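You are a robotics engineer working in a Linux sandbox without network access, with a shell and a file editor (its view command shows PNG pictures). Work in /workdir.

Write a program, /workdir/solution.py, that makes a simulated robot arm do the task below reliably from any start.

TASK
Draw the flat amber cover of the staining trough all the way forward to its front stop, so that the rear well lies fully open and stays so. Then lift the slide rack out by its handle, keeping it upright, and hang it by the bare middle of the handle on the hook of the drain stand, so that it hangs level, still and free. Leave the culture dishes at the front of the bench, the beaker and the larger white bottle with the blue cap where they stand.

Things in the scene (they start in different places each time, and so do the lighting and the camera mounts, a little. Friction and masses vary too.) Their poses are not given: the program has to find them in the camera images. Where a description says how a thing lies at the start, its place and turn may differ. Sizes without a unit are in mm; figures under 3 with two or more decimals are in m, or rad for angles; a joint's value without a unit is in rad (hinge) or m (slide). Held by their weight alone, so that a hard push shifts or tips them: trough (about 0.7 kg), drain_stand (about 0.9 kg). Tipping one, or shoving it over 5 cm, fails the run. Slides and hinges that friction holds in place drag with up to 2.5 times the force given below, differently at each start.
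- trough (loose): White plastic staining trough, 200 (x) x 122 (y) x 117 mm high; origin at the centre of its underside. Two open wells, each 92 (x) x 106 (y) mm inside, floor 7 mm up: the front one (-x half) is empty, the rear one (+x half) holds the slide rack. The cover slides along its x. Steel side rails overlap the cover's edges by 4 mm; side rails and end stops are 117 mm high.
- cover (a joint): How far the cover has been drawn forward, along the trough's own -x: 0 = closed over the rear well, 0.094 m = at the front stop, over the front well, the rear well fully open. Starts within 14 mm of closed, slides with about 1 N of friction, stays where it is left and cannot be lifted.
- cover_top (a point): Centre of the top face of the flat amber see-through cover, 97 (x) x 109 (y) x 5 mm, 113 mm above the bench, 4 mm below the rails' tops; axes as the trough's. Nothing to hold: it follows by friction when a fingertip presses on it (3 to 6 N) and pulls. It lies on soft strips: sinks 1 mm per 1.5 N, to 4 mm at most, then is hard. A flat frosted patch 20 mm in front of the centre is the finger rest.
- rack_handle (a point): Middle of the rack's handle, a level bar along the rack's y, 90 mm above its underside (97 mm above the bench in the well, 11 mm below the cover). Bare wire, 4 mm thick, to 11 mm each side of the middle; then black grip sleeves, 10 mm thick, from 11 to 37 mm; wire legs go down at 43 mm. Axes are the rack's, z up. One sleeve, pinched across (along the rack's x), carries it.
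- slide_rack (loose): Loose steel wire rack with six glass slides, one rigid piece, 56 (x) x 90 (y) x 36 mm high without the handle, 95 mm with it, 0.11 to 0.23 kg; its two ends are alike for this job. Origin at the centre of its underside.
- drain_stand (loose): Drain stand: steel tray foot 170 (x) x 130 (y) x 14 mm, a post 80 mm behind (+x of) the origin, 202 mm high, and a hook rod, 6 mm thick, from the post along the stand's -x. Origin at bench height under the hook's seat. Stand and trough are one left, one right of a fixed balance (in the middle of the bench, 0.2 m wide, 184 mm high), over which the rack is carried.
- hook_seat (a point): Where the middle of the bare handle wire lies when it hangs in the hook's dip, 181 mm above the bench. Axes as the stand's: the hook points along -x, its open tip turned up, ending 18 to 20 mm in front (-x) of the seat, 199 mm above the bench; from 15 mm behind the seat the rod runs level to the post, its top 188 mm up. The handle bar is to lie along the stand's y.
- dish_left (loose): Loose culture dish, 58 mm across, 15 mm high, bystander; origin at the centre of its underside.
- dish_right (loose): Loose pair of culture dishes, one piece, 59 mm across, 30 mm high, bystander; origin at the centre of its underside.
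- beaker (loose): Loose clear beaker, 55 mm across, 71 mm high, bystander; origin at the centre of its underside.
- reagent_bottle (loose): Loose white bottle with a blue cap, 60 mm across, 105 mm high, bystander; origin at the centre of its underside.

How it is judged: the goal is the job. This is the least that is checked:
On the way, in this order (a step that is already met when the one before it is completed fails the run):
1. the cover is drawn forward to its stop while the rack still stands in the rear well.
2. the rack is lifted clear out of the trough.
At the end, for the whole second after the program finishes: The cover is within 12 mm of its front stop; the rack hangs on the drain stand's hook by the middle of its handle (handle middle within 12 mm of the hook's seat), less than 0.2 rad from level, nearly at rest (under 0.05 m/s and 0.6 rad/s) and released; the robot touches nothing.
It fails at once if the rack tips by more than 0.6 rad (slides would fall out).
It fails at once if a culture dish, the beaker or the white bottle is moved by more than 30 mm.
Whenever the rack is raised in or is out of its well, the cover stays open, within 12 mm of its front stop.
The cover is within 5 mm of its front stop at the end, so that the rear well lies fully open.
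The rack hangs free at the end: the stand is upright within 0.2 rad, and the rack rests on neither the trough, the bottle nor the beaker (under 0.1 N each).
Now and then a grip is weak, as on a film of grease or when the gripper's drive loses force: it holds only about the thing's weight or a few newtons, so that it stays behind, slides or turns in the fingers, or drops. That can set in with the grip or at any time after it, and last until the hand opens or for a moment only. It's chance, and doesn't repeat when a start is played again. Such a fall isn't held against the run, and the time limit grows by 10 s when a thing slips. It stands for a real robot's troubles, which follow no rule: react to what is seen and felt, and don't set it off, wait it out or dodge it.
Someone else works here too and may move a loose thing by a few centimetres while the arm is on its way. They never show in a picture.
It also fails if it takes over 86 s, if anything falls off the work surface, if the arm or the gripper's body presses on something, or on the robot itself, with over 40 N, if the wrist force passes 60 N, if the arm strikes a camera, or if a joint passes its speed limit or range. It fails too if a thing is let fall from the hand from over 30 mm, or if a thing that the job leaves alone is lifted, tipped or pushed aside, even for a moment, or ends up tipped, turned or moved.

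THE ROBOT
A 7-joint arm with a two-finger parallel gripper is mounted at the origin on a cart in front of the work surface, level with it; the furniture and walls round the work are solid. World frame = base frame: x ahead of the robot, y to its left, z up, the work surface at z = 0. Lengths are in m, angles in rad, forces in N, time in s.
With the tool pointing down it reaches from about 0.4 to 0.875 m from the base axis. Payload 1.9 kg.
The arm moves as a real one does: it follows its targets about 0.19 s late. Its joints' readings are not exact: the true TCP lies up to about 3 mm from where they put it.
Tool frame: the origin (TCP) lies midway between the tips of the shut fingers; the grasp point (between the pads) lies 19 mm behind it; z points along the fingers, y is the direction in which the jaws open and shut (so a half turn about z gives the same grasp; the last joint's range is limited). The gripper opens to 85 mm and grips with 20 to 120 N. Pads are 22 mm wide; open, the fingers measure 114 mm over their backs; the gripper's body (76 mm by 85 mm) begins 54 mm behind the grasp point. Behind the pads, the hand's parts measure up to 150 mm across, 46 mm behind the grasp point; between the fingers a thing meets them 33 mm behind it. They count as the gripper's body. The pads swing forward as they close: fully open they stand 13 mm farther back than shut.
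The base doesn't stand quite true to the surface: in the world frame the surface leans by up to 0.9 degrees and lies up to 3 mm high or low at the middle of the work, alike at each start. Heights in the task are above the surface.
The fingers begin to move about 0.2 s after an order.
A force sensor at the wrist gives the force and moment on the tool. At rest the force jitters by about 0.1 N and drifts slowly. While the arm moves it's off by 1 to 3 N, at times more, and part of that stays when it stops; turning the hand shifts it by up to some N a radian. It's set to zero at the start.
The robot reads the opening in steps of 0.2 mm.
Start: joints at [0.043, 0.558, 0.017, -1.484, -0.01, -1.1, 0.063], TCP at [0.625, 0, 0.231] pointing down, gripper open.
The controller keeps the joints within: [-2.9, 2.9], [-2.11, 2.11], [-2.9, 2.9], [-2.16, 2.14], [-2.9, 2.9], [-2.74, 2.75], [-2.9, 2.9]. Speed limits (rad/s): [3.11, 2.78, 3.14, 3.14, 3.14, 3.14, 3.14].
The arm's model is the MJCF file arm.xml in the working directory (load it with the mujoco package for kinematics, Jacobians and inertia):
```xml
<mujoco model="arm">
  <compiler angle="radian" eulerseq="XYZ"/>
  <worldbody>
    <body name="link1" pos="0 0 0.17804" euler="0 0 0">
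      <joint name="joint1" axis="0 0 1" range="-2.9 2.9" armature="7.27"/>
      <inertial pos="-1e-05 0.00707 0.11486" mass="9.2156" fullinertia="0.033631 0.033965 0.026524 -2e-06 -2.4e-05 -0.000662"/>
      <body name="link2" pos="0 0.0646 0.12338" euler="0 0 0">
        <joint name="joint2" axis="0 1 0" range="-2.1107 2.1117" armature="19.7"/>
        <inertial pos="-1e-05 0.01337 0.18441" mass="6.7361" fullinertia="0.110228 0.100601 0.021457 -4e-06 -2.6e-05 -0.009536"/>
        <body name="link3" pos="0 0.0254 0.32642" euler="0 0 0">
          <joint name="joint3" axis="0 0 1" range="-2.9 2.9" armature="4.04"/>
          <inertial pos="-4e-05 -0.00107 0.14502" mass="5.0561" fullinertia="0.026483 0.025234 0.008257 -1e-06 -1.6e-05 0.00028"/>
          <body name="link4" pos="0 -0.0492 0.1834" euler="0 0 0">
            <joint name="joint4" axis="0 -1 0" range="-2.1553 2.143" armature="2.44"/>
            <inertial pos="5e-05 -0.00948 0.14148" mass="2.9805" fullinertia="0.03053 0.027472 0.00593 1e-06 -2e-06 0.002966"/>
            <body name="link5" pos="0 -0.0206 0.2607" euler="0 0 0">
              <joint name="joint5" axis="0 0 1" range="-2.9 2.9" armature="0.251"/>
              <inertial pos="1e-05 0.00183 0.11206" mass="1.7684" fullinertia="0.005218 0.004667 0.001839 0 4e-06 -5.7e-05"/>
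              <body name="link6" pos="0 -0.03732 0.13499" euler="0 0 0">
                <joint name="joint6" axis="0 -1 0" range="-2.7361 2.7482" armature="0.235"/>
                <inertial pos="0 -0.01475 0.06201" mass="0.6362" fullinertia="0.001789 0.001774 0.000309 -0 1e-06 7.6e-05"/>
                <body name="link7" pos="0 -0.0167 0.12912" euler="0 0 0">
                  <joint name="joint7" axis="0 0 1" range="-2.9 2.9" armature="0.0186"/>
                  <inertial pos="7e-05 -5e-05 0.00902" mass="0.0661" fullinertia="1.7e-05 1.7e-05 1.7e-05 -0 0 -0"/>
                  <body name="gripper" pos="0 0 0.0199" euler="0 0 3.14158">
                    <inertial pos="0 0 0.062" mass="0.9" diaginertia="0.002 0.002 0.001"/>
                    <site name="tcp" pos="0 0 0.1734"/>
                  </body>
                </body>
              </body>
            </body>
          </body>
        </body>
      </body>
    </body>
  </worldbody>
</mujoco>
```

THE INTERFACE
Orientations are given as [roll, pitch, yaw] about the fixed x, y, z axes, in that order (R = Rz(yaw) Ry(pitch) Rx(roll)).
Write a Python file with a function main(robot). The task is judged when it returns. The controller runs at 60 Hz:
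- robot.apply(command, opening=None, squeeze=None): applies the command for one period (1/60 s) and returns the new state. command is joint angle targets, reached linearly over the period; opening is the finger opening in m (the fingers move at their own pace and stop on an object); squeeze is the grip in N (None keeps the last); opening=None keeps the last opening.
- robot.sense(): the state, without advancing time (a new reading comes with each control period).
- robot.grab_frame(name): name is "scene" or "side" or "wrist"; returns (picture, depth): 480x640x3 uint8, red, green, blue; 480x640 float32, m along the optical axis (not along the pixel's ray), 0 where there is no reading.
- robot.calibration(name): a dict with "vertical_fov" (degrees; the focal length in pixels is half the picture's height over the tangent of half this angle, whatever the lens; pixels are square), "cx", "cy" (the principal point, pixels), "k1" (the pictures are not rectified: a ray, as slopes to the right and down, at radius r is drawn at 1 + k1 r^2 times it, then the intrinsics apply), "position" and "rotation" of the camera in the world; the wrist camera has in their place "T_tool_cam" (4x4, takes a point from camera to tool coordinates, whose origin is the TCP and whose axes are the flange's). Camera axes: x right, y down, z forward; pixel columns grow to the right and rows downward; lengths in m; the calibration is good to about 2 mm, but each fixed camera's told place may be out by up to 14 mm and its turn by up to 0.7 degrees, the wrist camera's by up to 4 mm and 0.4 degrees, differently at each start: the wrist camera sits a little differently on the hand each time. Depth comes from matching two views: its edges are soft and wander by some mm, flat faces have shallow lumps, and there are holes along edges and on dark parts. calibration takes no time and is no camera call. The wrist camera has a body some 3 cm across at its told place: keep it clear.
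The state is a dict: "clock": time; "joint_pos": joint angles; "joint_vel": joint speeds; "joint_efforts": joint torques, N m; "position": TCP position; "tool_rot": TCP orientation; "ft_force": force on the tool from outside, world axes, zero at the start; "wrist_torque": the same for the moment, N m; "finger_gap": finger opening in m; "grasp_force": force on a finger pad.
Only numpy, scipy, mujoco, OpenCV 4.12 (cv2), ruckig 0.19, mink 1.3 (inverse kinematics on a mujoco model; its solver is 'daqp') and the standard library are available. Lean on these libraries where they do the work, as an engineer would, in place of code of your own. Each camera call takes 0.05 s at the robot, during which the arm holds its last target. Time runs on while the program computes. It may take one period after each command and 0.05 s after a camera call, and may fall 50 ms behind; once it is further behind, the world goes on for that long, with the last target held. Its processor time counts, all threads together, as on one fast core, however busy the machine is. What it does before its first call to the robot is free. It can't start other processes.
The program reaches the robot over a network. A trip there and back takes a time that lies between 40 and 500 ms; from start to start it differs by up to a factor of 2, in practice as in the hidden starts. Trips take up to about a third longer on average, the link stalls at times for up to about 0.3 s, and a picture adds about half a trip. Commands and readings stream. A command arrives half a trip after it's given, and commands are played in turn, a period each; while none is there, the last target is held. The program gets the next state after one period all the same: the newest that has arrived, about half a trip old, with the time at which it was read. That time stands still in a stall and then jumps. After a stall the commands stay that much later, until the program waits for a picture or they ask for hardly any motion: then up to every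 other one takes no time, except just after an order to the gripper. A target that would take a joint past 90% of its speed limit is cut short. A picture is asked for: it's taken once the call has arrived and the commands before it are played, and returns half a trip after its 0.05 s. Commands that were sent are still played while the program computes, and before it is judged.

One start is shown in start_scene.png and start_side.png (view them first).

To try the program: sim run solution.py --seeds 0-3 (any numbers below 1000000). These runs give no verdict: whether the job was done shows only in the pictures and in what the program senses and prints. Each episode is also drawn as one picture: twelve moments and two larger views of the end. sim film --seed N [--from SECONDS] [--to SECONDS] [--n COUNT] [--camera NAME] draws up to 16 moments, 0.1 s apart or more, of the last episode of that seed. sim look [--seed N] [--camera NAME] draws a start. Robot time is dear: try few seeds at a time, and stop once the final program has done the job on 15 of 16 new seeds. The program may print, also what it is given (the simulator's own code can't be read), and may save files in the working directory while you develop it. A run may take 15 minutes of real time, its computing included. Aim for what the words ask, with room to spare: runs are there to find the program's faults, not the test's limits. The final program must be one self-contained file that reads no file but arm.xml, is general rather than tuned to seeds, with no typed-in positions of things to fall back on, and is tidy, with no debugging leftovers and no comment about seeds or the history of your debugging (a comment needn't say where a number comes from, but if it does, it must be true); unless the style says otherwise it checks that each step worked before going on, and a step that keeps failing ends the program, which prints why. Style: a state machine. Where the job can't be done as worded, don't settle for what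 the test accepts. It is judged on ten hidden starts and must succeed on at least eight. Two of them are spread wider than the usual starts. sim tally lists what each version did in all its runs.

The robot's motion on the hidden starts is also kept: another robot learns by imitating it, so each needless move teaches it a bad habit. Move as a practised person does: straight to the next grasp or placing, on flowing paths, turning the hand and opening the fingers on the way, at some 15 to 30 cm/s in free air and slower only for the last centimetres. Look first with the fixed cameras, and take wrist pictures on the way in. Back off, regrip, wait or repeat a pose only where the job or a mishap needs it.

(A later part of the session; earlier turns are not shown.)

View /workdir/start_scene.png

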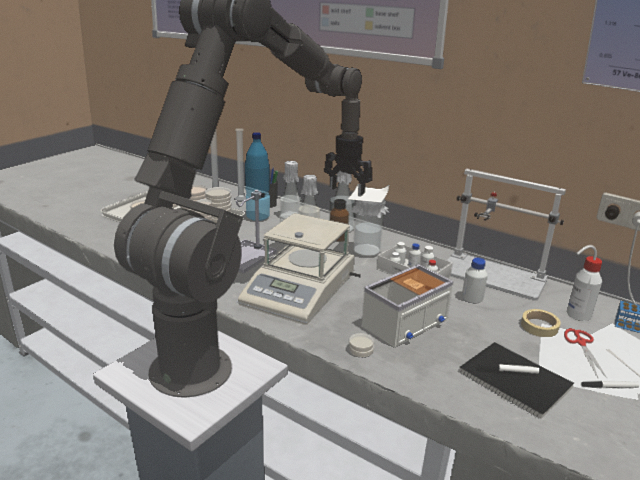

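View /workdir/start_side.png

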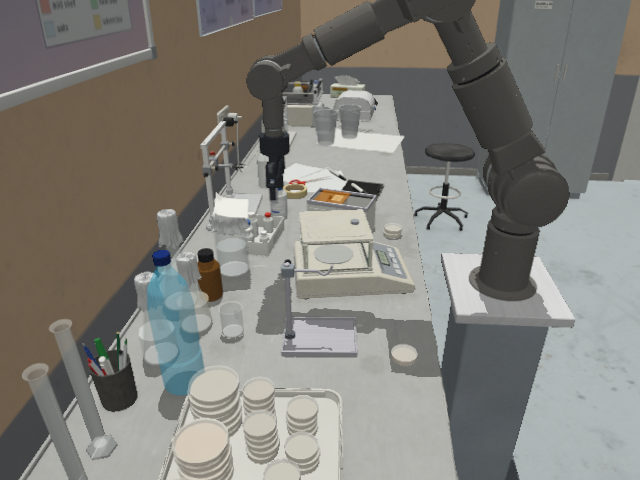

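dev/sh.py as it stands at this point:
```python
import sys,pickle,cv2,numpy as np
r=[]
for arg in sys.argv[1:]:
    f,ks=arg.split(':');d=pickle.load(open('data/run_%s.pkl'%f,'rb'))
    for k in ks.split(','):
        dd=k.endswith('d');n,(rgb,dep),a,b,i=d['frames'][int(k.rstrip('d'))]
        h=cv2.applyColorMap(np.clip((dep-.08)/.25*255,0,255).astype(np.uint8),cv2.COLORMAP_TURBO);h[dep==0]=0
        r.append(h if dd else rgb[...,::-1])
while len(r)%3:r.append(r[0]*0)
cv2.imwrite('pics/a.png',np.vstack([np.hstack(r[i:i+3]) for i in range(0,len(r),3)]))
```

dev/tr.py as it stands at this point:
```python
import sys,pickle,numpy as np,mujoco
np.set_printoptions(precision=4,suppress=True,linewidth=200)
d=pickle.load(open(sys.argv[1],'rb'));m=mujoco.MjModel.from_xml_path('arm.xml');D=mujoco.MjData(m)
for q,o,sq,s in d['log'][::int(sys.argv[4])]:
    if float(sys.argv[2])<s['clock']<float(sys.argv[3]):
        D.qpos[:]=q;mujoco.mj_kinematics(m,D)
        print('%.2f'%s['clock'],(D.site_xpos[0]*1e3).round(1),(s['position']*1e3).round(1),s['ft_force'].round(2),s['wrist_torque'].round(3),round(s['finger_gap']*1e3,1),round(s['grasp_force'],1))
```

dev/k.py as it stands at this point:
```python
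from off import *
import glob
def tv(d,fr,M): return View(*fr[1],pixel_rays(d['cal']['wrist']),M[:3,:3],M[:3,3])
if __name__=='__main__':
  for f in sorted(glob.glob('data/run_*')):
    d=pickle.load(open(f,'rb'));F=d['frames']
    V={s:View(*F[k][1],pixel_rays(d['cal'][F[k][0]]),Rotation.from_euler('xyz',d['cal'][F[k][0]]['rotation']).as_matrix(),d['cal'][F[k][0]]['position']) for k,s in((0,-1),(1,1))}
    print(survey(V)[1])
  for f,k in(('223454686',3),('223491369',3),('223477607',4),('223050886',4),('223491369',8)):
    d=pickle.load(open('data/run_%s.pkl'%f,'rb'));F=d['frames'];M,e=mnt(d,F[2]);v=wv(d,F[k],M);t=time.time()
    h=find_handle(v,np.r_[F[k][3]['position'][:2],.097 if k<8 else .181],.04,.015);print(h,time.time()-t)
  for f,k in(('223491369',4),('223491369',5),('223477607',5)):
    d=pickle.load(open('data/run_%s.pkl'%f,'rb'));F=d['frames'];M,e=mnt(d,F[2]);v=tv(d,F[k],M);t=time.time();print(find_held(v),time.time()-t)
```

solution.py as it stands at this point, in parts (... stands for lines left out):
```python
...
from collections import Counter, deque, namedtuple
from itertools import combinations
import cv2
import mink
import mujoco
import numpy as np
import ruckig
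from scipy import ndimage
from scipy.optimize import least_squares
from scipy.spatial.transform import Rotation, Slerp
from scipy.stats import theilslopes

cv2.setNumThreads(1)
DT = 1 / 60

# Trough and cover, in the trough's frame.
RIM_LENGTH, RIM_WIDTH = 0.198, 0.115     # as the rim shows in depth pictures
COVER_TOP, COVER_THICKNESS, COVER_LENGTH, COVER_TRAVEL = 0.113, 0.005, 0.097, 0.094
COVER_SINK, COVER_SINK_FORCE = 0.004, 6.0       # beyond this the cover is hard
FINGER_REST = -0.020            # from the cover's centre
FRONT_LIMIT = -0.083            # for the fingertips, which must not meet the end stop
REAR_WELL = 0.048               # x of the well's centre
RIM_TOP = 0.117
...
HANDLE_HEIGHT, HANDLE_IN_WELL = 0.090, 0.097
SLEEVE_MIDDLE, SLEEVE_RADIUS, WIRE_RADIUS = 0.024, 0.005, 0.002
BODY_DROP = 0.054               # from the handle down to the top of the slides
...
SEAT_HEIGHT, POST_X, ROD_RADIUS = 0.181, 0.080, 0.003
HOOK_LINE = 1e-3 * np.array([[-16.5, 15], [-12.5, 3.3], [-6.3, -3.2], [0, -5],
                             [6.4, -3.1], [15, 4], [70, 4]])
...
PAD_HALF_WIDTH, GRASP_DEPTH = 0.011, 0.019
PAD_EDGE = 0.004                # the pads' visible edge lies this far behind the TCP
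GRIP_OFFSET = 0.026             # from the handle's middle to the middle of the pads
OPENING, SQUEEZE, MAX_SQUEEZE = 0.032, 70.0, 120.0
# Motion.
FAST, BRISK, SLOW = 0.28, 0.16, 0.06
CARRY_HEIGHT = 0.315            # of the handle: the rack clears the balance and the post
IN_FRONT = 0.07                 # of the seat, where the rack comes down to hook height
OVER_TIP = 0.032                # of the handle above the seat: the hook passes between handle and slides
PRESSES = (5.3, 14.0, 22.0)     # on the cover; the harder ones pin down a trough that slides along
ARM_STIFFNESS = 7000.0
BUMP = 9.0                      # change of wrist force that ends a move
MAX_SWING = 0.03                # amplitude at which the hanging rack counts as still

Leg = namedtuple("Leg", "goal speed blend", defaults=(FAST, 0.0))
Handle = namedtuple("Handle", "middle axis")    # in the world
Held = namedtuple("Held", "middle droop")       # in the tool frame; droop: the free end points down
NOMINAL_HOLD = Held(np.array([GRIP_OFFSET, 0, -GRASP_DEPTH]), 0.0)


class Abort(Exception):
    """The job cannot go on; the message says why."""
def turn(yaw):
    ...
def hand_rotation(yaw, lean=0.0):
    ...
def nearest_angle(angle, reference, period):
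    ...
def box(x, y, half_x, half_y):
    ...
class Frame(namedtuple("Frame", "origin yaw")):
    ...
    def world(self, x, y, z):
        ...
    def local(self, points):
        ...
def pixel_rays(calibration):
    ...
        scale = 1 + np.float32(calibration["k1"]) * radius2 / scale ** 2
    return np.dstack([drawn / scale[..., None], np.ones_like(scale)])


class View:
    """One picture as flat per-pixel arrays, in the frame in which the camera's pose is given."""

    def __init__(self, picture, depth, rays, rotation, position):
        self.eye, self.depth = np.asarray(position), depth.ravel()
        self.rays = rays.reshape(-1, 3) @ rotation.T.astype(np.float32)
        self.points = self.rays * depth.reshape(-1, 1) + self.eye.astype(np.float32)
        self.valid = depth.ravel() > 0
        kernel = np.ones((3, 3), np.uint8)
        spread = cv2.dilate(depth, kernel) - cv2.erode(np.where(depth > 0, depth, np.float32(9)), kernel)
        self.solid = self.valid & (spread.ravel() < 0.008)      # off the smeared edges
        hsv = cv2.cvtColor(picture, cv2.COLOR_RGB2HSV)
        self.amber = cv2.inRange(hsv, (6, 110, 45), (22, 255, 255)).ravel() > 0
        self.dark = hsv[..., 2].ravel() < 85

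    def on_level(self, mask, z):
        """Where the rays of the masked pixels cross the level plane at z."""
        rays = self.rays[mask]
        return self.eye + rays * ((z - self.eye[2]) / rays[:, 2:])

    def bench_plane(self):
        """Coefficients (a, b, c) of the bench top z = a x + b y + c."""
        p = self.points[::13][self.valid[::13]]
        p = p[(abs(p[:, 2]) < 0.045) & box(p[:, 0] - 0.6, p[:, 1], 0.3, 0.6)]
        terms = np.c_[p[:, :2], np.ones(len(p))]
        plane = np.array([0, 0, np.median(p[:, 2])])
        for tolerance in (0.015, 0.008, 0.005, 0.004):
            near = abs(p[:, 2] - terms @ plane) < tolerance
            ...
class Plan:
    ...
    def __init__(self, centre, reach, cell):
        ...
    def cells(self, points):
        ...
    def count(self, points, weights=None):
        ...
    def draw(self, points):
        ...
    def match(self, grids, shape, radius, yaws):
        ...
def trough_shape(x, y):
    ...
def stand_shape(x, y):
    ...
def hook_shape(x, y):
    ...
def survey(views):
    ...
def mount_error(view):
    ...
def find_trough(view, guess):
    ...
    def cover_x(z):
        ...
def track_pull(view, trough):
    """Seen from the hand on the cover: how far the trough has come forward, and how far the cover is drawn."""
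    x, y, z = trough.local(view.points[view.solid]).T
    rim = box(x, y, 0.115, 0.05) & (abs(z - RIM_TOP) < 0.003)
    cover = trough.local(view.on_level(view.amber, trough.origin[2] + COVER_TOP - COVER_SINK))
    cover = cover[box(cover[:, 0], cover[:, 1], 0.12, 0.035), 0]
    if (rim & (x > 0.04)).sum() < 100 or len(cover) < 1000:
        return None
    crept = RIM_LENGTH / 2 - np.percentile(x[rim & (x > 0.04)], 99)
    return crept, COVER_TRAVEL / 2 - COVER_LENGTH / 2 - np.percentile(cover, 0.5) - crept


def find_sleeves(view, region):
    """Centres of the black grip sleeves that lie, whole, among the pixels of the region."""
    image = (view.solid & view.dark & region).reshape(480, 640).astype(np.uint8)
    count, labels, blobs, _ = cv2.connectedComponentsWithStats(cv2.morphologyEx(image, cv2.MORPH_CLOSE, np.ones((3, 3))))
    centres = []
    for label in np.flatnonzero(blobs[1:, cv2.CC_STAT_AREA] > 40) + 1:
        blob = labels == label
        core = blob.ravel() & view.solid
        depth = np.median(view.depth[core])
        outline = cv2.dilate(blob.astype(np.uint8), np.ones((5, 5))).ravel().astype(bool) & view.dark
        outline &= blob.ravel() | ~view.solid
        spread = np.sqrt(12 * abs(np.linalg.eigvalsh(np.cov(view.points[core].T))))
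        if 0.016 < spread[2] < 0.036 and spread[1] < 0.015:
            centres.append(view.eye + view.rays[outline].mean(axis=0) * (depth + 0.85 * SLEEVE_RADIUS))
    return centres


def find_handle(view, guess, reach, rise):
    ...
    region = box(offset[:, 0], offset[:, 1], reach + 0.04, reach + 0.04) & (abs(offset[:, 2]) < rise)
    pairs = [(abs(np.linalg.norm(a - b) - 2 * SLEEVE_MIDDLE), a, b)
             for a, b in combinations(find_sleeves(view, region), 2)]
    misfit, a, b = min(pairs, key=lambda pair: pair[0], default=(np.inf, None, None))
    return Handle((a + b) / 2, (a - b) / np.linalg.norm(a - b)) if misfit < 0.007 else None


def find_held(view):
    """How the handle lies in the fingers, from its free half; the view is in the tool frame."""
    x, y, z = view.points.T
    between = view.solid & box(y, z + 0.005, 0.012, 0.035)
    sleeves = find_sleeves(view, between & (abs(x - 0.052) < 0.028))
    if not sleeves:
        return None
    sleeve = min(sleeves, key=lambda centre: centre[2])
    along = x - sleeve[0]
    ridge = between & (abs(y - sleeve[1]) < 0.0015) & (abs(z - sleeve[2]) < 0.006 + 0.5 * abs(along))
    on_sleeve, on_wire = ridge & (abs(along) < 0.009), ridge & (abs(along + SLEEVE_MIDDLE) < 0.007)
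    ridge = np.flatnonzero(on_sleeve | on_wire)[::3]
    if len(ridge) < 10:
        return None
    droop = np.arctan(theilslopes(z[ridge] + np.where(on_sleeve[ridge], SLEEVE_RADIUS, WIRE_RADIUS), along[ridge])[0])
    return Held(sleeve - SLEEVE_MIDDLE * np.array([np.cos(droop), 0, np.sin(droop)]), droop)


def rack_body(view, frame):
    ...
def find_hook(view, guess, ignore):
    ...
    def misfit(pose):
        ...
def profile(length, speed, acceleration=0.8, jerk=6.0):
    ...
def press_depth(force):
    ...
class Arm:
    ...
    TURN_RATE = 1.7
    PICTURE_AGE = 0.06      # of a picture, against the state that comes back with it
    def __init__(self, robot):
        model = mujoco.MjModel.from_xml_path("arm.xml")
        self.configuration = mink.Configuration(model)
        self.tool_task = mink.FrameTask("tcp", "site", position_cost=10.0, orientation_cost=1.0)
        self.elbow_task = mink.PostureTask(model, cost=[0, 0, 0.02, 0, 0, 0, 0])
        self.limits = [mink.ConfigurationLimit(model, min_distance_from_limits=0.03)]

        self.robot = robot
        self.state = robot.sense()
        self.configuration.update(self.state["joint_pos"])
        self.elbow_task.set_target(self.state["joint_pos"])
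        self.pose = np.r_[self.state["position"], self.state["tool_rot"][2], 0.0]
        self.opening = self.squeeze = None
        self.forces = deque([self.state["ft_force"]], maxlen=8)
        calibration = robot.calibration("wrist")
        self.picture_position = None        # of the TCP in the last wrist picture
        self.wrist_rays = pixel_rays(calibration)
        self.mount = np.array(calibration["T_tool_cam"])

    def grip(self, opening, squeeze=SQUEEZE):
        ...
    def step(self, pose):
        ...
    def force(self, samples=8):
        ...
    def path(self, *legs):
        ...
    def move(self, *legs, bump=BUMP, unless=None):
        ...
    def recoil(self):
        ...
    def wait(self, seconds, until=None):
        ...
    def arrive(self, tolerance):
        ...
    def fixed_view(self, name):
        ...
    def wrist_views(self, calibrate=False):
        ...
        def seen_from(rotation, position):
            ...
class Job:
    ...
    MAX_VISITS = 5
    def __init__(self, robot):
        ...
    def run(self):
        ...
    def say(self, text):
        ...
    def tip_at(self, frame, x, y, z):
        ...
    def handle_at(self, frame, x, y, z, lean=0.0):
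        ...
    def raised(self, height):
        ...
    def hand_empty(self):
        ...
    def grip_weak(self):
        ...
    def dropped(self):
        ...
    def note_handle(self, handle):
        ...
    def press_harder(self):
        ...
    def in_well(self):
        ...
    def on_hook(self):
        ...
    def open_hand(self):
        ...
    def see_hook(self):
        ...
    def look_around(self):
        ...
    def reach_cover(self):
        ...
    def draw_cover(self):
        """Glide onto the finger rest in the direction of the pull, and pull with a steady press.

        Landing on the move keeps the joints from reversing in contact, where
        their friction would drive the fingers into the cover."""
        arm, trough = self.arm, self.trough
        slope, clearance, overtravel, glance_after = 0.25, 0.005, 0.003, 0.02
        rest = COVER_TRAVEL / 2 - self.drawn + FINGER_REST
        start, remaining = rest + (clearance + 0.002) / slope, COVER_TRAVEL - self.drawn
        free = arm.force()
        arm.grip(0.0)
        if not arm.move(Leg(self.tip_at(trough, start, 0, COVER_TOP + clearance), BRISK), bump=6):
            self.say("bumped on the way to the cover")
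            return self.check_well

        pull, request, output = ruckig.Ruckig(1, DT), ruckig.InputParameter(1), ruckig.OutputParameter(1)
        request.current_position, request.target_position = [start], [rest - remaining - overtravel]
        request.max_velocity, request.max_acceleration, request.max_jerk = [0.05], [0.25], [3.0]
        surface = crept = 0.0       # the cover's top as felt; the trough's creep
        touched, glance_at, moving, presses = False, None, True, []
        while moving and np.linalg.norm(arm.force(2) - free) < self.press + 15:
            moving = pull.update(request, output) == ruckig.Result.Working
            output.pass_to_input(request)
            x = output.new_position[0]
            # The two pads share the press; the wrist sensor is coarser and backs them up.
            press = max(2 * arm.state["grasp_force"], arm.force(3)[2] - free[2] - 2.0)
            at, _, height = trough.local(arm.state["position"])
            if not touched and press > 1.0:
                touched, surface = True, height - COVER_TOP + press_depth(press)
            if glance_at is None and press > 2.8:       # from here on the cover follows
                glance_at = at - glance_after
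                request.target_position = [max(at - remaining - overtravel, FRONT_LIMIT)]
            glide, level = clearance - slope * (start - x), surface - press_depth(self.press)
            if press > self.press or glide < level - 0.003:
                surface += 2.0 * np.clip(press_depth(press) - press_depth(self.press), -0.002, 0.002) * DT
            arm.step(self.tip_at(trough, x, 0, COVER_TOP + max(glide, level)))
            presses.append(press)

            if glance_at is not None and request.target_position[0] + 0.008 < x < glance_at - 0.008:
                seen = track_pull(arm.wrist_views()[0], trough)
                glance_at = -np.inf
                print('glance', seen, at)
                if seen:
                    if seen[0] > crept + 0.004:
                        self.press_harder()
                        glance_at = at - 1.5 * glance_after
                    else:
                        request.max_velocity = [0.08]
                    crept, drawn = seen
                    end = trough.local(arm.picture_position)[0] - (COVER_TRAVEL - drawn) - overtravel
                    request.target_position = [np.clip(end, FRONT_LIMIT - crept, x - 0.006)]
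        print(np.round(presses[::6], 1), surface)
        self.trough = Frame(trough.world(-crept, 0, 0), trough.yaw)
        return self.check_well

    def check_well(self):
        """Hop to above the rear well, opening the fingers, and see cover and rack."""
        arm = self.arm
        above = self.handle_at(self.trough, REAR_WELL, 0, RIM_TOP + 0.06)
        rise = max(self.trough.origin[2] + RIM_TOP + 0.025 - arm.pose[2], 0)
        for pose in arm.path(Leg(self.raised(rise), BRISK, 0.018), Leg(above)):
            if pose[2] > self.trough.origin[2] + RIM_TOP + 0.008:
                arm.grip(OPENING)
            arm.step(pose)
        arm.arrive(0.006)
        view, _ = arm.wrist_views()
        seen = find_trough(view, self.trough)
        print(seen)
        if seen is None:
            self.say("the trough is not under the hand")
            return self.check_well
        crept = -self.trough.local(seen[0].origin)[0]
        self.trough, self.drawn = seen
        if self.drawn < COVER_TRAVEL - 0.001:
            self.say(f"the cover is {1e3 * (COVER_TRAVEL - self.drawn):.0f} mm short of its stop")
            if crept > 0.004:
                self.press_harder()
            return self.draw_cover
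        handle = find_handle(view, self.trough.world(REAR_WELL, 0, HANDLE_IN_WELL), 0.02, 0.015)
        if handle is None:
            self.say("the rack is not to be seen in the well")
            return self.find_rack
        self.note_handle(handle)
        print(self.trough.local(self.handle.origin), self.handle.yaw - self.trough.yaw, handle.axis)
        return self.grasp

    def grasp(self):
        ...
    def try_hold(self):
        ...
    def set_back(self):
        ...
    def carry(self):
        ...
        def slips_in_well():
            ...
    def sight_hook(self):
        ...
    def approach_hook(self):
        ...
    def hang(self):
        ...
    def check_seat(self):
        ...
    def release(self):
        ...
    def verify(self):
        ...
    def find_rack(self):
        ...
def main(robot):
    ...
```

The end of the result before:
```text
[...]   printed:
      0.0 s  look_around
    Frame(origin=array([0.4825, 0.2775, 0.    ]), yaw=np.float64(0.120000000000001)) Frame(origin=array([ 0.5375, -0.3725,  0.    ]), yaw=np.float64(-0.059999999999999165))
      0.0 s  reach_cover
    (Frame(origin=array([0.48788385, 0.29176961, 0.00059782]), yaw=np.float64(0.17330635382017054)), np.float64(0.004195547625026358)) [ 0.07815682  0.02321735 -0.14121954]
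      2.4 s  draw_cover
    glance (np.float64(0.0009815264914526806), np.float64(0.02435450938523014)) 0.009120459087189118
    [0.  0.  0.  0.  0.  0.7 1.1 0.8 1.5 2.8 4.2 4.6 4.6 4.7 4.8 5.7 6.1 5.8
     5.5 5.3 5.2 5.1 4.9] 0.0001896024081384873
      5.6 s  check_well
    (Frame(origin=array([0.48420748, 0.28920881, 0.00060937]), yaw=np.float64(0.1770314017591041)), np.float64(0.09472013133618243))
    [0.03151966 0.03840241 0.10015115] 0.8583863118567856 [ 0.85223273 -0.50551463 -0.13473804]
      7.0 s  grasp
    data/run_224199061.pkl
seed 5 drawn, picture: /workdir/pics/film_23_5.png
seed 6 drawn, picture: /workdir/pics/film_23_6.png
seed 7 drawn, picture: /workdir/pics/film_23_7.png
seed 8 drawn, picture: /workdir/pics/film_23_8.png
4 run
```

```bash
cd /workdir; python dev/sh.py 224199061:4,4d,3 224230927:4,5,5d; python dev/tr.py data/run_224199061.pkl 7.3 9 4;python dev/tr.py data/run_224230927.pkl 4.5 7 6; python - <<'E'
import pickle,numpy as np
d=pickle.load(open('/workdir/data/run_224230927.pkl','rb'))
for q,o,sq,s in d['log'][::30]:
    if s['clock']<11:print(round(s['clock'],2),q.round(2),s['tool_rot'].round(3))
E
```

View /workdir/pics/a.png

```text
7.32 [526.5 327.  156.6] [529.4 325.9 159.2] [-0.17  1.94 -0.5 ] [-0.004  0.001  0.019] 32.0 0.0
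7.38 [522.2 329.  154. ] [529.5 325.8 159. ] [-0.67  1.71 -0.58] [-0.001  0.007  0.015] 32.0 0.0
7.45 [516.8 331.5 150.7] [529.5 325.7 159. ] [-0.78  2.16 -0.11] [0.01  0.007 0.019] 32.0 0.0
7.52 [511.1 334.2 147.1] [529.7 326.  158.9] [0.14 1.59 1.46] [-0.033 -0.005  0.021] 32.0 0.0
7.58 [505.4 336.9 143.6] [528.8 327.4 157.1] [0.09 2.27 1.16] [ 0.006 -0.045  0.016] 32.0 0.0
7.65 [499.6 339.5 140.1] [524.7 328.4 153.3] [-0.54  2.78 -0.28] [-0.017 -0.011  0.011] 32.0 0.0
7.72 [494.1 342.1 136.6] [519.5 330.2 149.1] [-1.59  2.83 -0.14] [0.002 0.012 0.012] 32.0 0.0
7.78 [489.7 344.1 132.4] [514.2 332.3 145.1] [0.39 2.93 1.16] [-0.002 -0.007  0.008] 32.0 0.0
7.85 [487.1 345.4 126.4] [508.6 334.9 141.2] [-0.76  2.18 -0.03] [-0.003 -0.001  0.005] 32.0 0.0
7.92 [486.2 345.8 118.8] [503.2 337.6 137.5] [-0.54 -0.06 -0.78] [-0.009  0.004  0.005] 32.0 0.0
7.98 [486.1 345.8 110.8] [498.6 340.9 134.4] [-0.13  1.5   0.84] [0.001 0.015 0.008] 32.0 0.0
8.05 [486.1 345.8 102.8] [495.4 344.5 131.4] [-0.42  1.51  0.2 ] [-0.002  0.015  0.002] 32.0 0.0
8.12 [486.1 345.8  94.8] [493.5 347.2 126.5] [-1.73  2.18  0.84] [0.02  0.019 0.004] 32.0 0.0
8.18 [486.1 345.8  87.8] [492.9 347.6 119.4] [-1.92 -0.03  0.39] [0.008 0.007 0.004] 32.0 0.0
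8.25 [486.1 345.8  83.3] [492.3 346.9 110.8] [0.98 2.91 4.44] [ 0.425 -0.28  -0.013] 32.0 2.3
4.67 [ 393.1 -263.2  106.1] [ 397.8 -264.3  106.4] [1.45 1.16 4.63] [ 0.206 -0.5   -0.003] 0.0 2.5
4.77 [ 387.4 -262.3  106.1] [ 395.  -263.9  106.5] [1.49 2.33 5.01] [ 0.334 -0.504  0.004] 0.0 2.4
4.87 [ 379.9 -261.1  106. ] [ 393.1 -263.6  106.2] [1.88 1.12 5.29] [ 0.184 -0.529 -0.003] 0.0 2.7
4.97 [ 372.  -259.8  106. ] [ 388.8 -262.9  105.8] [2.16 0.44 6.45] [ 0.068 -0.529 -0.005] 0.0 2.9
5.07 [ 364.1 -258.5  106.1] [ 382.4 -261.8  105.8] [1.54 1.15 5.71] [ 0.124 -0.544 -0.001] 0.0 2.9
5.17 [ 356.2 -257.3  106.2] [ 375.  -260.6  106. ] [2.28 0.54 4.71] [ 0.237 -0.556  0.   ] 0.0 2.8
5.27 [ 348.3 -256.   106.2] [ 367.3 -259.3  106.1] [2.49 0.66 6.04] [ 0.116 -0.531  0.006] 0.0 2.7
5.37 [ 340.5 -254.8  106.2] [ 359.7 -258.2  106.3] [2.5  1.01 4.96] [ 0.283 -0.57  -0.016] 0.0 2.6
5.46 [ 334.2 -253.8  106.2] [ 351.5 -259.2  106.7] [2.45 0.81 4.7 ] [ 0.055 -0.505  0.008] 0.0 2.3
5.57 [ 330.4 -253.1  106.1] [ 342.  -259.5  107.7] [1.54 0.62 2.37] [-0.014 -0.439  0.   ] 0.0 1.6
5.67 [ 329.  -252.9  105.7] [ 335.2 -258.8  109. ] [ 0.73 -0.58  1.03] [-0.026 -0.209 -0.002] 0.0 0.7
5.76 [ 329.  -252.9  105.7] [ 330.8 -258.   109. ] [-0.17 -0.01  1.82] [-0.041 -0.196 -0.001] 0.0 0.7
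5.87 [ 329.  -252.9  108.9] [ 328.8 -256.6  108. ] [ 0.61 -1.58  3.2 ] [-0.368 -0.29  -0.005] 0.0 1.5
5.97 [ 329.  -252.9  118.5] [ 328.3 -255.2  107.1] [-1.02 -1.94  4.03] [-0.385 -0.003 -0.004] -0.0 2.1
6.07 [ 329.5 -253.1  129.9] [ 328.1 -254.7  107.5] [ 0.95 -1.97  2.57] [-0.401 -0.385 -0.01 ] 0.0 1.7
6.17 [ 334.6 -255.1  137.9] [ 327.  -251.9  113.3] [-0.98  0.76 -0.5 ] [0.014 0.047 0.008] 0.0 0.0
6.27 [ 346.8 -260.   141. ] [ 329.5 -251.4  124.1] [-1.39  1.07  1.11] [0.03  0.028 0.012] 2.5 0.0
6.37 [ 366.3 -267.7  143.9] [ 333.4 -252.3  133.2] [-0.77  0.36  0.86] [-0.011  0.026  0.007] 17.0 0.0
6.47 [ 390.  -277.2  147.3] [ 339.2 -253.1  137.4] [-1.85  1.77 -0.55] [0.055 0.101 0.01 ] 31.3 0.0
6.57 [ 412.5 -286.1  150.5] [ 355.8 -260.7  143.1] [-1.71  0.9   0.64] [0.013 0.047 0.008] 32.0 0.0
6.67 [ 428.9 -292.6  152.8] [ 376.5 -270.4  147. ] [-1.2   0.76  1.26] [0.033 0.014 0.006] 32.0 0.0
6.77 [ 437.9 -296.2  154.1] [ 396.7 -280.7  149.4] [-0.4  -0.89  0.29] [-0.013  0.006  0.011] 32.0 0.0
6.87 [ 440.3 -297.1  154.5] [ 413.9 -288.1  151.1] [-0.59 -0.24  0.31] [-0.01  -0.016  0.006] 32.0 0.0
6.97 [ 440.4 -297.2  154.5] [ 425.7 -292.5  152.3] [-1.33 -0.08  0.99] [-0.012  0.001  0.01 ] 32.0 0.0
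0.58 [ 0.04  0.56  0.02 -1.49 -0.01 -1.1   0.06] [-3.142e+00  2.000e-03  0.000e+00]
1.08 [-0.07  0.49  0.02 -1.6  -0.01 -1.05 -0.38] [-3.141e+00  2.000e-03  1.020e-01]
1.58 [-0.3   0.41  0.02 -1.74 -0.01 -0.99 -1.21] [-3.141  0.     0.654]
2.08 [-0.48  0.44  0.02 -1.83 -0.01 -0.87 -1.84] [3.134e+00 1.000e-03 1.237e+00]
2.73 [-0.49  0.46  0.02 -1.84 -0.01 -0.84 -1.86] [ 3.14  -0.     1.394]
3.23 [-0.49  0.54  0.02 -1.89 -0.01 -0.71 -1.88] [-3.141e+00 -2.000e-03  1.404e+00]
3.73 [-0.5   0.53  0.02 -1.93 -0.01 -0.68 -1.89] [-3.139e+00 -2.000e-03  1.412e+00]
4.22 [-0.52  0.51  0.02 -2.   -0.01 -0.64 -1.91] [3.14 0.   1.41]
4.87 [-0.54  0.48  0.02 -2.06 -0.01 -0.6  -1.93] [3.141e+00 1.000e-03 1.412e+00]
5.37 [-0.5   0.45 -0.08 -2.13  0.07 -0.57 -2.04] [3.141e+00 2.000e-03 1.417e+00]
5.87 [-0.44  0.46 -0.17 -2.13  0.14 -0.57 -2.12] [3.139 0.004 1.411]
6.37 [-0.57  0.4   0.02 -2.05 -0.01 -0.69 -1.96] [-3.141e+00 -3.000e-03  1.411e+00]
6.87 [-0.54  0.49  0.02 -1.84 -0.01 -0.81 -1.93] [-3.138 -0.004  1.404]
7.52 [-0.54  0.48  0.02 -1.88 -0.01 -0.78 -1.94] [ 3.141e+00 -1.000e-03  1.412e+00]
8.02 [-0.56  0.44  0.02 -2.08 -0.01 -0.61 -1.96] [-3.141e+00 -2.000e-03  1.429e+00]
8.52 [-0.57  0.43  0.02 -2.12 -0.01 -0.59 -1.97] [-3.142 -0.     1.427]
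9.02 [-0.45  0.46 -0.17 -2.13  0.15 -0.56 -2.15] [3.137 0.006 1.423]
9.52 [-0.38  0.48 -0.28 -2.13  0.24 -0.56 -2.26] [3.137 0.006 1.422]
10.01 [-0.35  0.49 -0.34 -2.13  0.29 -0.57 -2.32] [3.137 0.004 1.424]
10.52 [-0.58  0.38  0.   -2.1  -0.   -0.67 -2.  ] [-3.140e+00 -1.000e-03  1.416e+00]
```

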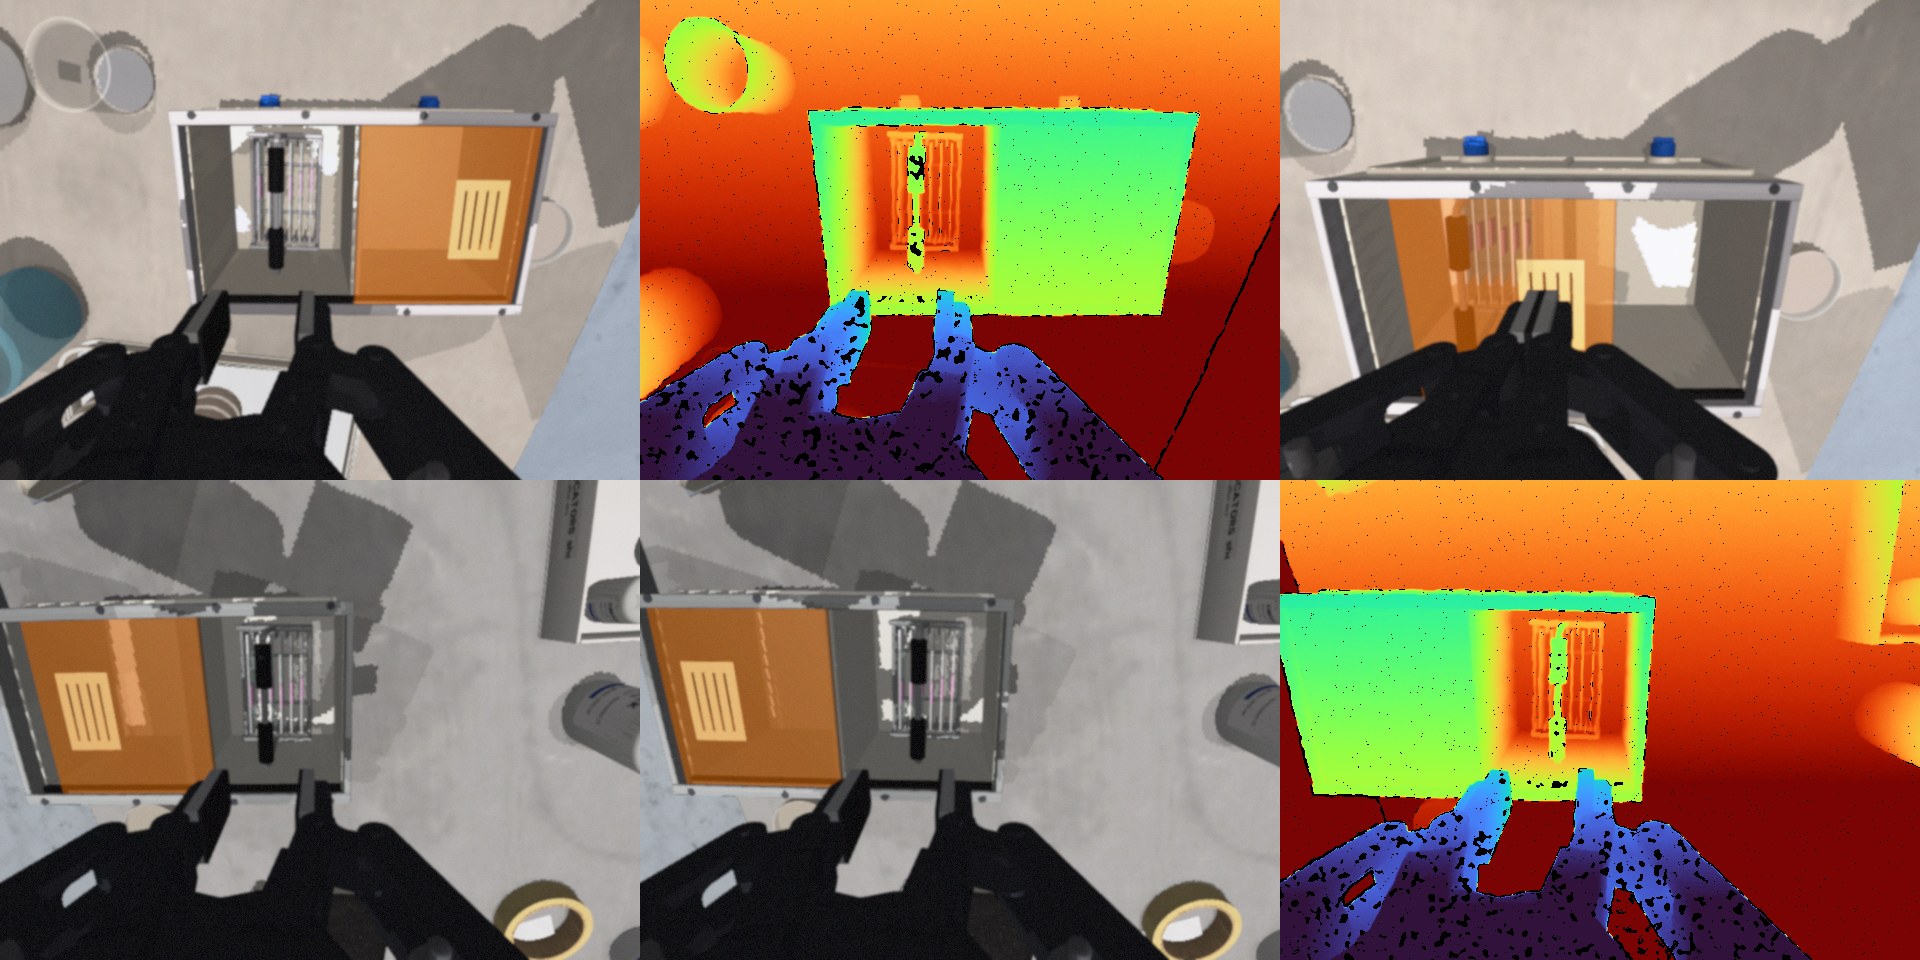

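```bash
cd /workdir; python - <<'E'
s=open('solution.py').read()
def R(a,b):
    global s
    assert s.count(a)==1,a
    s=s.replace(a,b)
def B(a,b,new):
    global s
    i=s.index(a);j=s.index(b,i);s=s[:i]+new+s[j:]
B("    def __init__(self, picture, depth, rays","    def on_level",'''    def __init__(self, picture, depth, rays, rotation, position):
        hsv = cv2.cvtColor(picture, cv2.COLOR_RGB2HSV)
        self.amber = cv2.inRange(hsv, (6, 110, 45), (22, 255, 255)).ravel() > 0
        self.brightness = hsv[..., 2].ravel()

        def nearest(depth, size):
            return cv2.erode(np.where(depth > 0, depth, np.float32(FAR)), np.ones((size, size), np.uint8))

        for _ in range(2):      # holes in dark parts take the depth of their nearest surroundings
            fill = nearest(depth, 7)
            depth = np.where((depth == 0) & (hsv[..., 2] < 70) & (fill < FAR), fill, depth)
        self.eye, self.depth = np.asarray(position), depth.ravel()
        self.pixel_angle = float(rays[240, 321, 0] - rays[240, 320, 0])
        self.rays = rays.reshape(-1, 3) @ rotation.T.astype(np.float32)
        self.points = self.rays * depth.reshape(-1, 1) + self.eye.astype(np.float32)
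        self.valid = self.depth > 0
        spread = cv2.dilate(depth, np.ones((3, 3), np.uint8)) - nearest(depth, 3)
        self.solid = self.valid & (spread.ravel() < 0.008)      # off the smeared edges

''')
R("DT = 1 / 60\n","DT = 1 / 60\nFAR = 99.0                      # beyond any depth reading\n")
B("def find_sleeves","def find_held",'''def blobs(mask, least):
    """The mask's connected patches of more than least pixels, each as an image."""
    _, labels, stats, _ = cv2.connectedComponentsWithStats(mask.astype(np.uint8))
    return [(labels == i).astype(np.uint8) for i in np.flatnonzero(stats[1:, cv2.CC_STAT_AREA] > least) + 1]


def find_sleeves(view, region):
    """The black grip sleeves that lie, whole, among the pixels of the region."""
    sleeves = []
    for patch in blobs((view.solid & (view.brightness < 100) & region).reshape(480, 640), 60):
        depth = np.median(view.depth[patch.ravel() > 0])
        # Opening with a disc wider than the wire leaves only the sleeves, however dark the wire is.
        width = 2 * round(0.0024 / (depth * view.pixel_angle)) + 1
        disc = cv2.getStructuringElement(cv2.MORPH_ELLIPSE, (width, width))
        patch = cv2.morphologyEx(patch, cv2.MORPH_CLOSE, np.ones((3, 3), np.uint8))
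        for blob in blobs(cv2.morphologyEx(patch, cv2.MORPH_OPEN, disc), 60):
            core = (blob.ravel() > 0) & view.solid
            variances, axes = np.linalg.eigh(np.cov(view.points[core].T))
            _, breadth, length = np.sqrt(12 * abs(variances))
            if not (0.018 < length < 0.034 and breadth < 0.015):
                continue
            # The picture gives a truer outline than the depth does.
            black = view.brightness < np.median(view.brightness[core]) + 28
            outline = (cv2.dilate(blob, np.ones((7, 7), np.uint8)).ravel() > 0) & black
            centre = view.eye + view.rays[outline].mean(axis=0) * (np.median(view.depth[core]) + 0.85 * SLEEVE_RADIUS)
            sleeves.append(Bar(centre, axes[:, 2]))
    return sleeves


def find_handle(view, guess, reach, rise):
    """The rack's handle, within reach of the point guess and within rise of its height; None if not seen."""
    offset = view.points - np.float32(guess)
    region = box(offset[:, 0], offset[:, 1], reach + 0.04, reach + 0.04) & (abs(offset[:, 2]) < rise)
    for a, b in combinations(find_sleeves(view, region), 2):
        distance = np.linalg.norm(a.middle - b.middle)
        handle = Bar((a.middle + b.middle) / 2, (a.middle - b.middle) / distance)
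        in_line = min(abs(a.axis @ handle.axis), abs(b.axis @ handle.axis)) > 0.96
        if in_line and abs(distance - 2 * SLEEVE_MIDDLE) < 0.005 and np.hypot(*(handle.middle - guess)[:2]) < reach:
            return handle
    return None


''')
R('Handle = namedtuple("Handle", "middle axis")    # in the world','Bar = namedtuple("Bar", "middle axis")')
R("    sleeve = min(sleeves, key=lambda centre: centre[2])","    sleeve = min((bar.middle for bar in sleeves), key=lambda middle: middle[2])")
R("HANDLE_IN_WELL), 0.02, 0.015)","HANDLE_IN_WELL), 0.025, 0.015)")
R("position_cost=10.0","position_cost=50.0")
R("cost=[0, 0, 0.02, 0, 0, 0, 0])","cost=[0, 0, 5.0, 0, 0, 0, 0])")
R("        self.tool_task = mink","        # Close to the base the elbow meets its limit; the hand then leans a little and keeps its place.\n        self.tool_task = mink")
R("ARM_STIFFNESS = 7000.0","ARM_STIFFNESS = 10000.0")
R("[0.05], [0.25], [3.0]","[0.055], [0.25], [3.0]")
R("crept + 0.004:","crept + 0.003:")
R("                    else:\n                        request.max_velocity = [0.08]\n","")
R("box(x, y, 0.115, 0.05)","box(x, y, 0.135, 0.05)")
open('solution.py','w').write(s)
E
cat > dev/k4.py <<'E'
from k import *
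T=[]
for f in sorted(glob.glob('data/run_*')):
    d=pickle.load(open(f,'rb'));F=d['frames'];M,e=mnt(d,F[2]);n=0
    for k,fr in enumerate(F):
        if fr[0]!='wrist':continue
        s=fr[3];g=s['finger_gap'];z=s['position'][2]
        if g>.03:
            if z<.17:hz=.097
            elif .2<z<.26 and n<2:hz=.181;n+=1
            else:continue
            t=time.time();v=wv(d,fr,M);h=find_handle(v,np.r_[s['position'][:2],hz],.06,.02);T.append(time.time()-t)
            if h is None:print(f,k,'NONE',z);continue
            R=Rotation.from_euler('xyz',s['tool_rot']).as_matrix();print(f[9:18],k,'free',((h.middle-s['position'])@R*1e3).round(1),(h.axis@R*np.sign(h.axis@R[:,0]))[1:].round(3))
        elif .004<g<.0098:
            h=find_held(tv(d,fr,M));print(f[9:18],k,'held',h and ((h.middle*1e3).round(1),round(float(h.droop),3)))
print(np.mean(T))
E
OMP_NUM_THREADS=1 python dev/k4.py
```

```text
223050109 4 free [42.   8.9 63.8] [-0.008  0.014]
223050886 4 free [ 20.9 -25.8  66.9] [0.049 0.001]
223454686 3 free [23.4  7.8 59. ] [0.011 0.013]
223477607 3 free [24.5  4.9 58.3] [ 0.006 -0.008]
223477607 4 free [26.5 -0.4 60.8] [-0.022  0.005]
223477607 5 held (array([ 26.2,  -0.4, -18.4]), -0.002)
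223491369 3 free [28.   8.1 59.1] [-0.038  0.   ]
223491369 4 held (array([ 26.4,  -0.5, -12.9]), 0.08)
223491369 5 held (array([ 26.4,  -0.5, -13.2]), 0.092)
223491369 6 free [25.7  1.9 33.7] [-0.061 -0.005]
223491369 7 free [26.3  1.5 39.4] [-0.067  0.034]
223813148 3 free [ 25.4 -10.7  62.7] [-0.     0.001]
223813148 4 held (array([ 26.8,  -0.4, -18.4]), -0.007)
223813148 5 held (array([ 25.8,  -0.3, -19. ]), 0.006)
223813148 6 held (array([ 26.4,  -0.5, -18.6]), 0.001)
223813148 7 free [28.6  0.2 60.6] [ 0.003 -0.   ]
223813148 8 free [28.1 -0.2 63.8] [0.009 0.005]
223818534 3 free [23.5 11.6 61.9] [0.008 0.017]
223818534 4 held (array([ 26.6,  -0.5, -15.6]), 0.075)
223818534 5 held (array([ 26.6,  -0.4, -15.5]), 0.072)
223818534 6 held (array([ 26.7,  -0.5, -15.7]), 0.078)
223818534 7 free [24.9  1.2 61. ] [-0.     0.021]
223818534 8 free [25.5  0.8 65.2] [-0.002  0.016]
223839602 3 free [27.2  3.3 61.8] [-0.044  0.008]
223839602 5 free [20.1  0.4 58. ] [-0.007  0.006]
223839602 6 held (array([ 26.3,  -0.4, -18.2]), -0.006)
223839602 7 held (array([ 26.3,  -0.5, -18. ]), -0.006)
223839602 8 held (array([ 26.5,  -0.5, -18.2]), -0.001)
223839602 9 free [25.9  1.3 60.4] [-0.002  0.006]
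223839602 10 free [26.1  1.1 64. ] [-0.01  -0.005]
223850711 3 free [24.4 -1.1 61.5] [-0.003  0.015]
223850711 4 held (array([ 25.8,  -0.4, -18.5]), 0.003)
223850711 5 held (array([ 25.8,  -0.3, -18.5]), -0.003)
223850711 6 held (array([ 25.8,  -0.3, -18.4]), -0.01)
223850711 7 held (array([ 25.8,  -0.5, -19.2]), -0.014)
223850711 8 free [26.4  1.9 60. ] [-0.01   0.008]
223850711 9 free [26.5  1.5 63.9] [-0.001 -0.015]
224047495 3 free [ 27.5 -43.6  63.5] [-0.004  0.004]
224047495 4 free [ 28.4 -25.8  62. ] [-0.005 -0.004]
224047495 5 free [ 27.8 -13.8  62.1] [-0.005  0.002]
224047495 6 free [27.7 -5.8 62. ] [ 0.    -0.004]
224047495 7 free [27.3  5.7 62. ] [0.003 0.009]
224051091 3 free [25.1 -8.  62.5] [0.002 0.005]
224051091 4 held (array([ 26.5,  -0.4, -18.2]), -0.009)
224051091 5 held (array([ 25.4,  -0.4, -18.5]), -0.0)
224051091 6 held (array([ 26. ,  -0.4, -18.5]), -0.001)
224051091 7 held (array([ 26. ,  -0.5, -18.7]), -0.04)
224051091 8 free [29.5  0.1 60.7] [-0.001  0.002]
224051091 9 free [28.9 -0.4 63.9] [ 0.    -0.029]
224051422 3 free [27.8 -0.9 62.2] [-0.003  0.009]
224051422 4 held (array([ 25.5,  -0.5, -18.5]), 0.009)
224051422 5 held (array([ 25.7,  -0.4, -18.5]), -0.001)
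224051422 6 held (array([ 25.6,  -0.4, -18.3]), 0.0)
224051422 7 held (array([ 25.7,  -0.5, -19. ]), -0.021)
224051422 8 free [26.   1.3 60.7] [-0.008  0.004]
224051422 9 free [26.2  1.1 64.4] [-0.019 -0.009]
224062556 3 free [24.1  1.4 60.7] [-0.002  0.   ]
224062556 4 held (array([ 26.3,  -0.3, -19.6]), 0.003)
224062556 5 held (array([ 27. ,  -0.2, -12.1]), 0.154)
224062556 6 held (array([ 27.1,  -0.2, -12.1]), 0.153)
224062556 7 held (array([ 27.1,  -0.6, -11.9]), 0.149)
224062556 8 held (array([ 27.1,  -0.4, -12.9]), 0.135)
224062556 9 free [24.7  5.4 58.8] [-0.132  0.013]
224062556 10 free [26.4  4.7 62.8] [-0.143 -0.014]
224199061 4 free [31.6 -0.8 62.3] [0.033 0.007]
224219291 4 free [22.2 -3.5 61.6] [ 0.047 -0.004]
224219291 5 held (array([ 26.1,  -0.5, -18.4]), 0.004)
224219291 6 held (array([ 26.2,  -0.4, -18.3]), -0.001)
224219291 7 held (array([ 26.2,  -0.4, -18. ]), -0.008)
224219291 8 held (array([ 26.2,  -0.4, -18.2]), -0.007)
224219291 9 free [26.1  2.3 60. ] [-0.001 -0.009]
224219291 10 free [26.2  1.8 64. ] [-0.    0.01]
224221650 5 free [27.6  6.7 63.4] [0.002 0.002]
224221650 6 held (array([ 26.1,  -0.3, -18.2]), 0.0)
224221650 7 held (array([ 26.1,  -0.3, -18.2]), -0.009)
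224221650 8 held (array([ 26.1,  -0.3, -18. ]), -0.004)
224221650 9 held (array([ 26.2,  -0.3, -18.4]), 0.001)
224221650 10 free [28.2 -0.7 61.5] [-0.005  0.006]
224221650 11 free [28.1 -0.8 64.4] [-0.002 -0.012]
224230927 4 free [21.6 -8.2 61. ] [0.011 0.003]
224230927 5 free [24.7  0.2 60.2] [0.044 0.011]
224230927 7 free [22.5 -3.6 64.8] [0.028 0.007]
224230927 9 free [23.3 -0.9 63.9] [0.02  0.026]
224230927 11 free [24.  -0.6 64.6] [0.023 0.013]
0.06200764534321237
```

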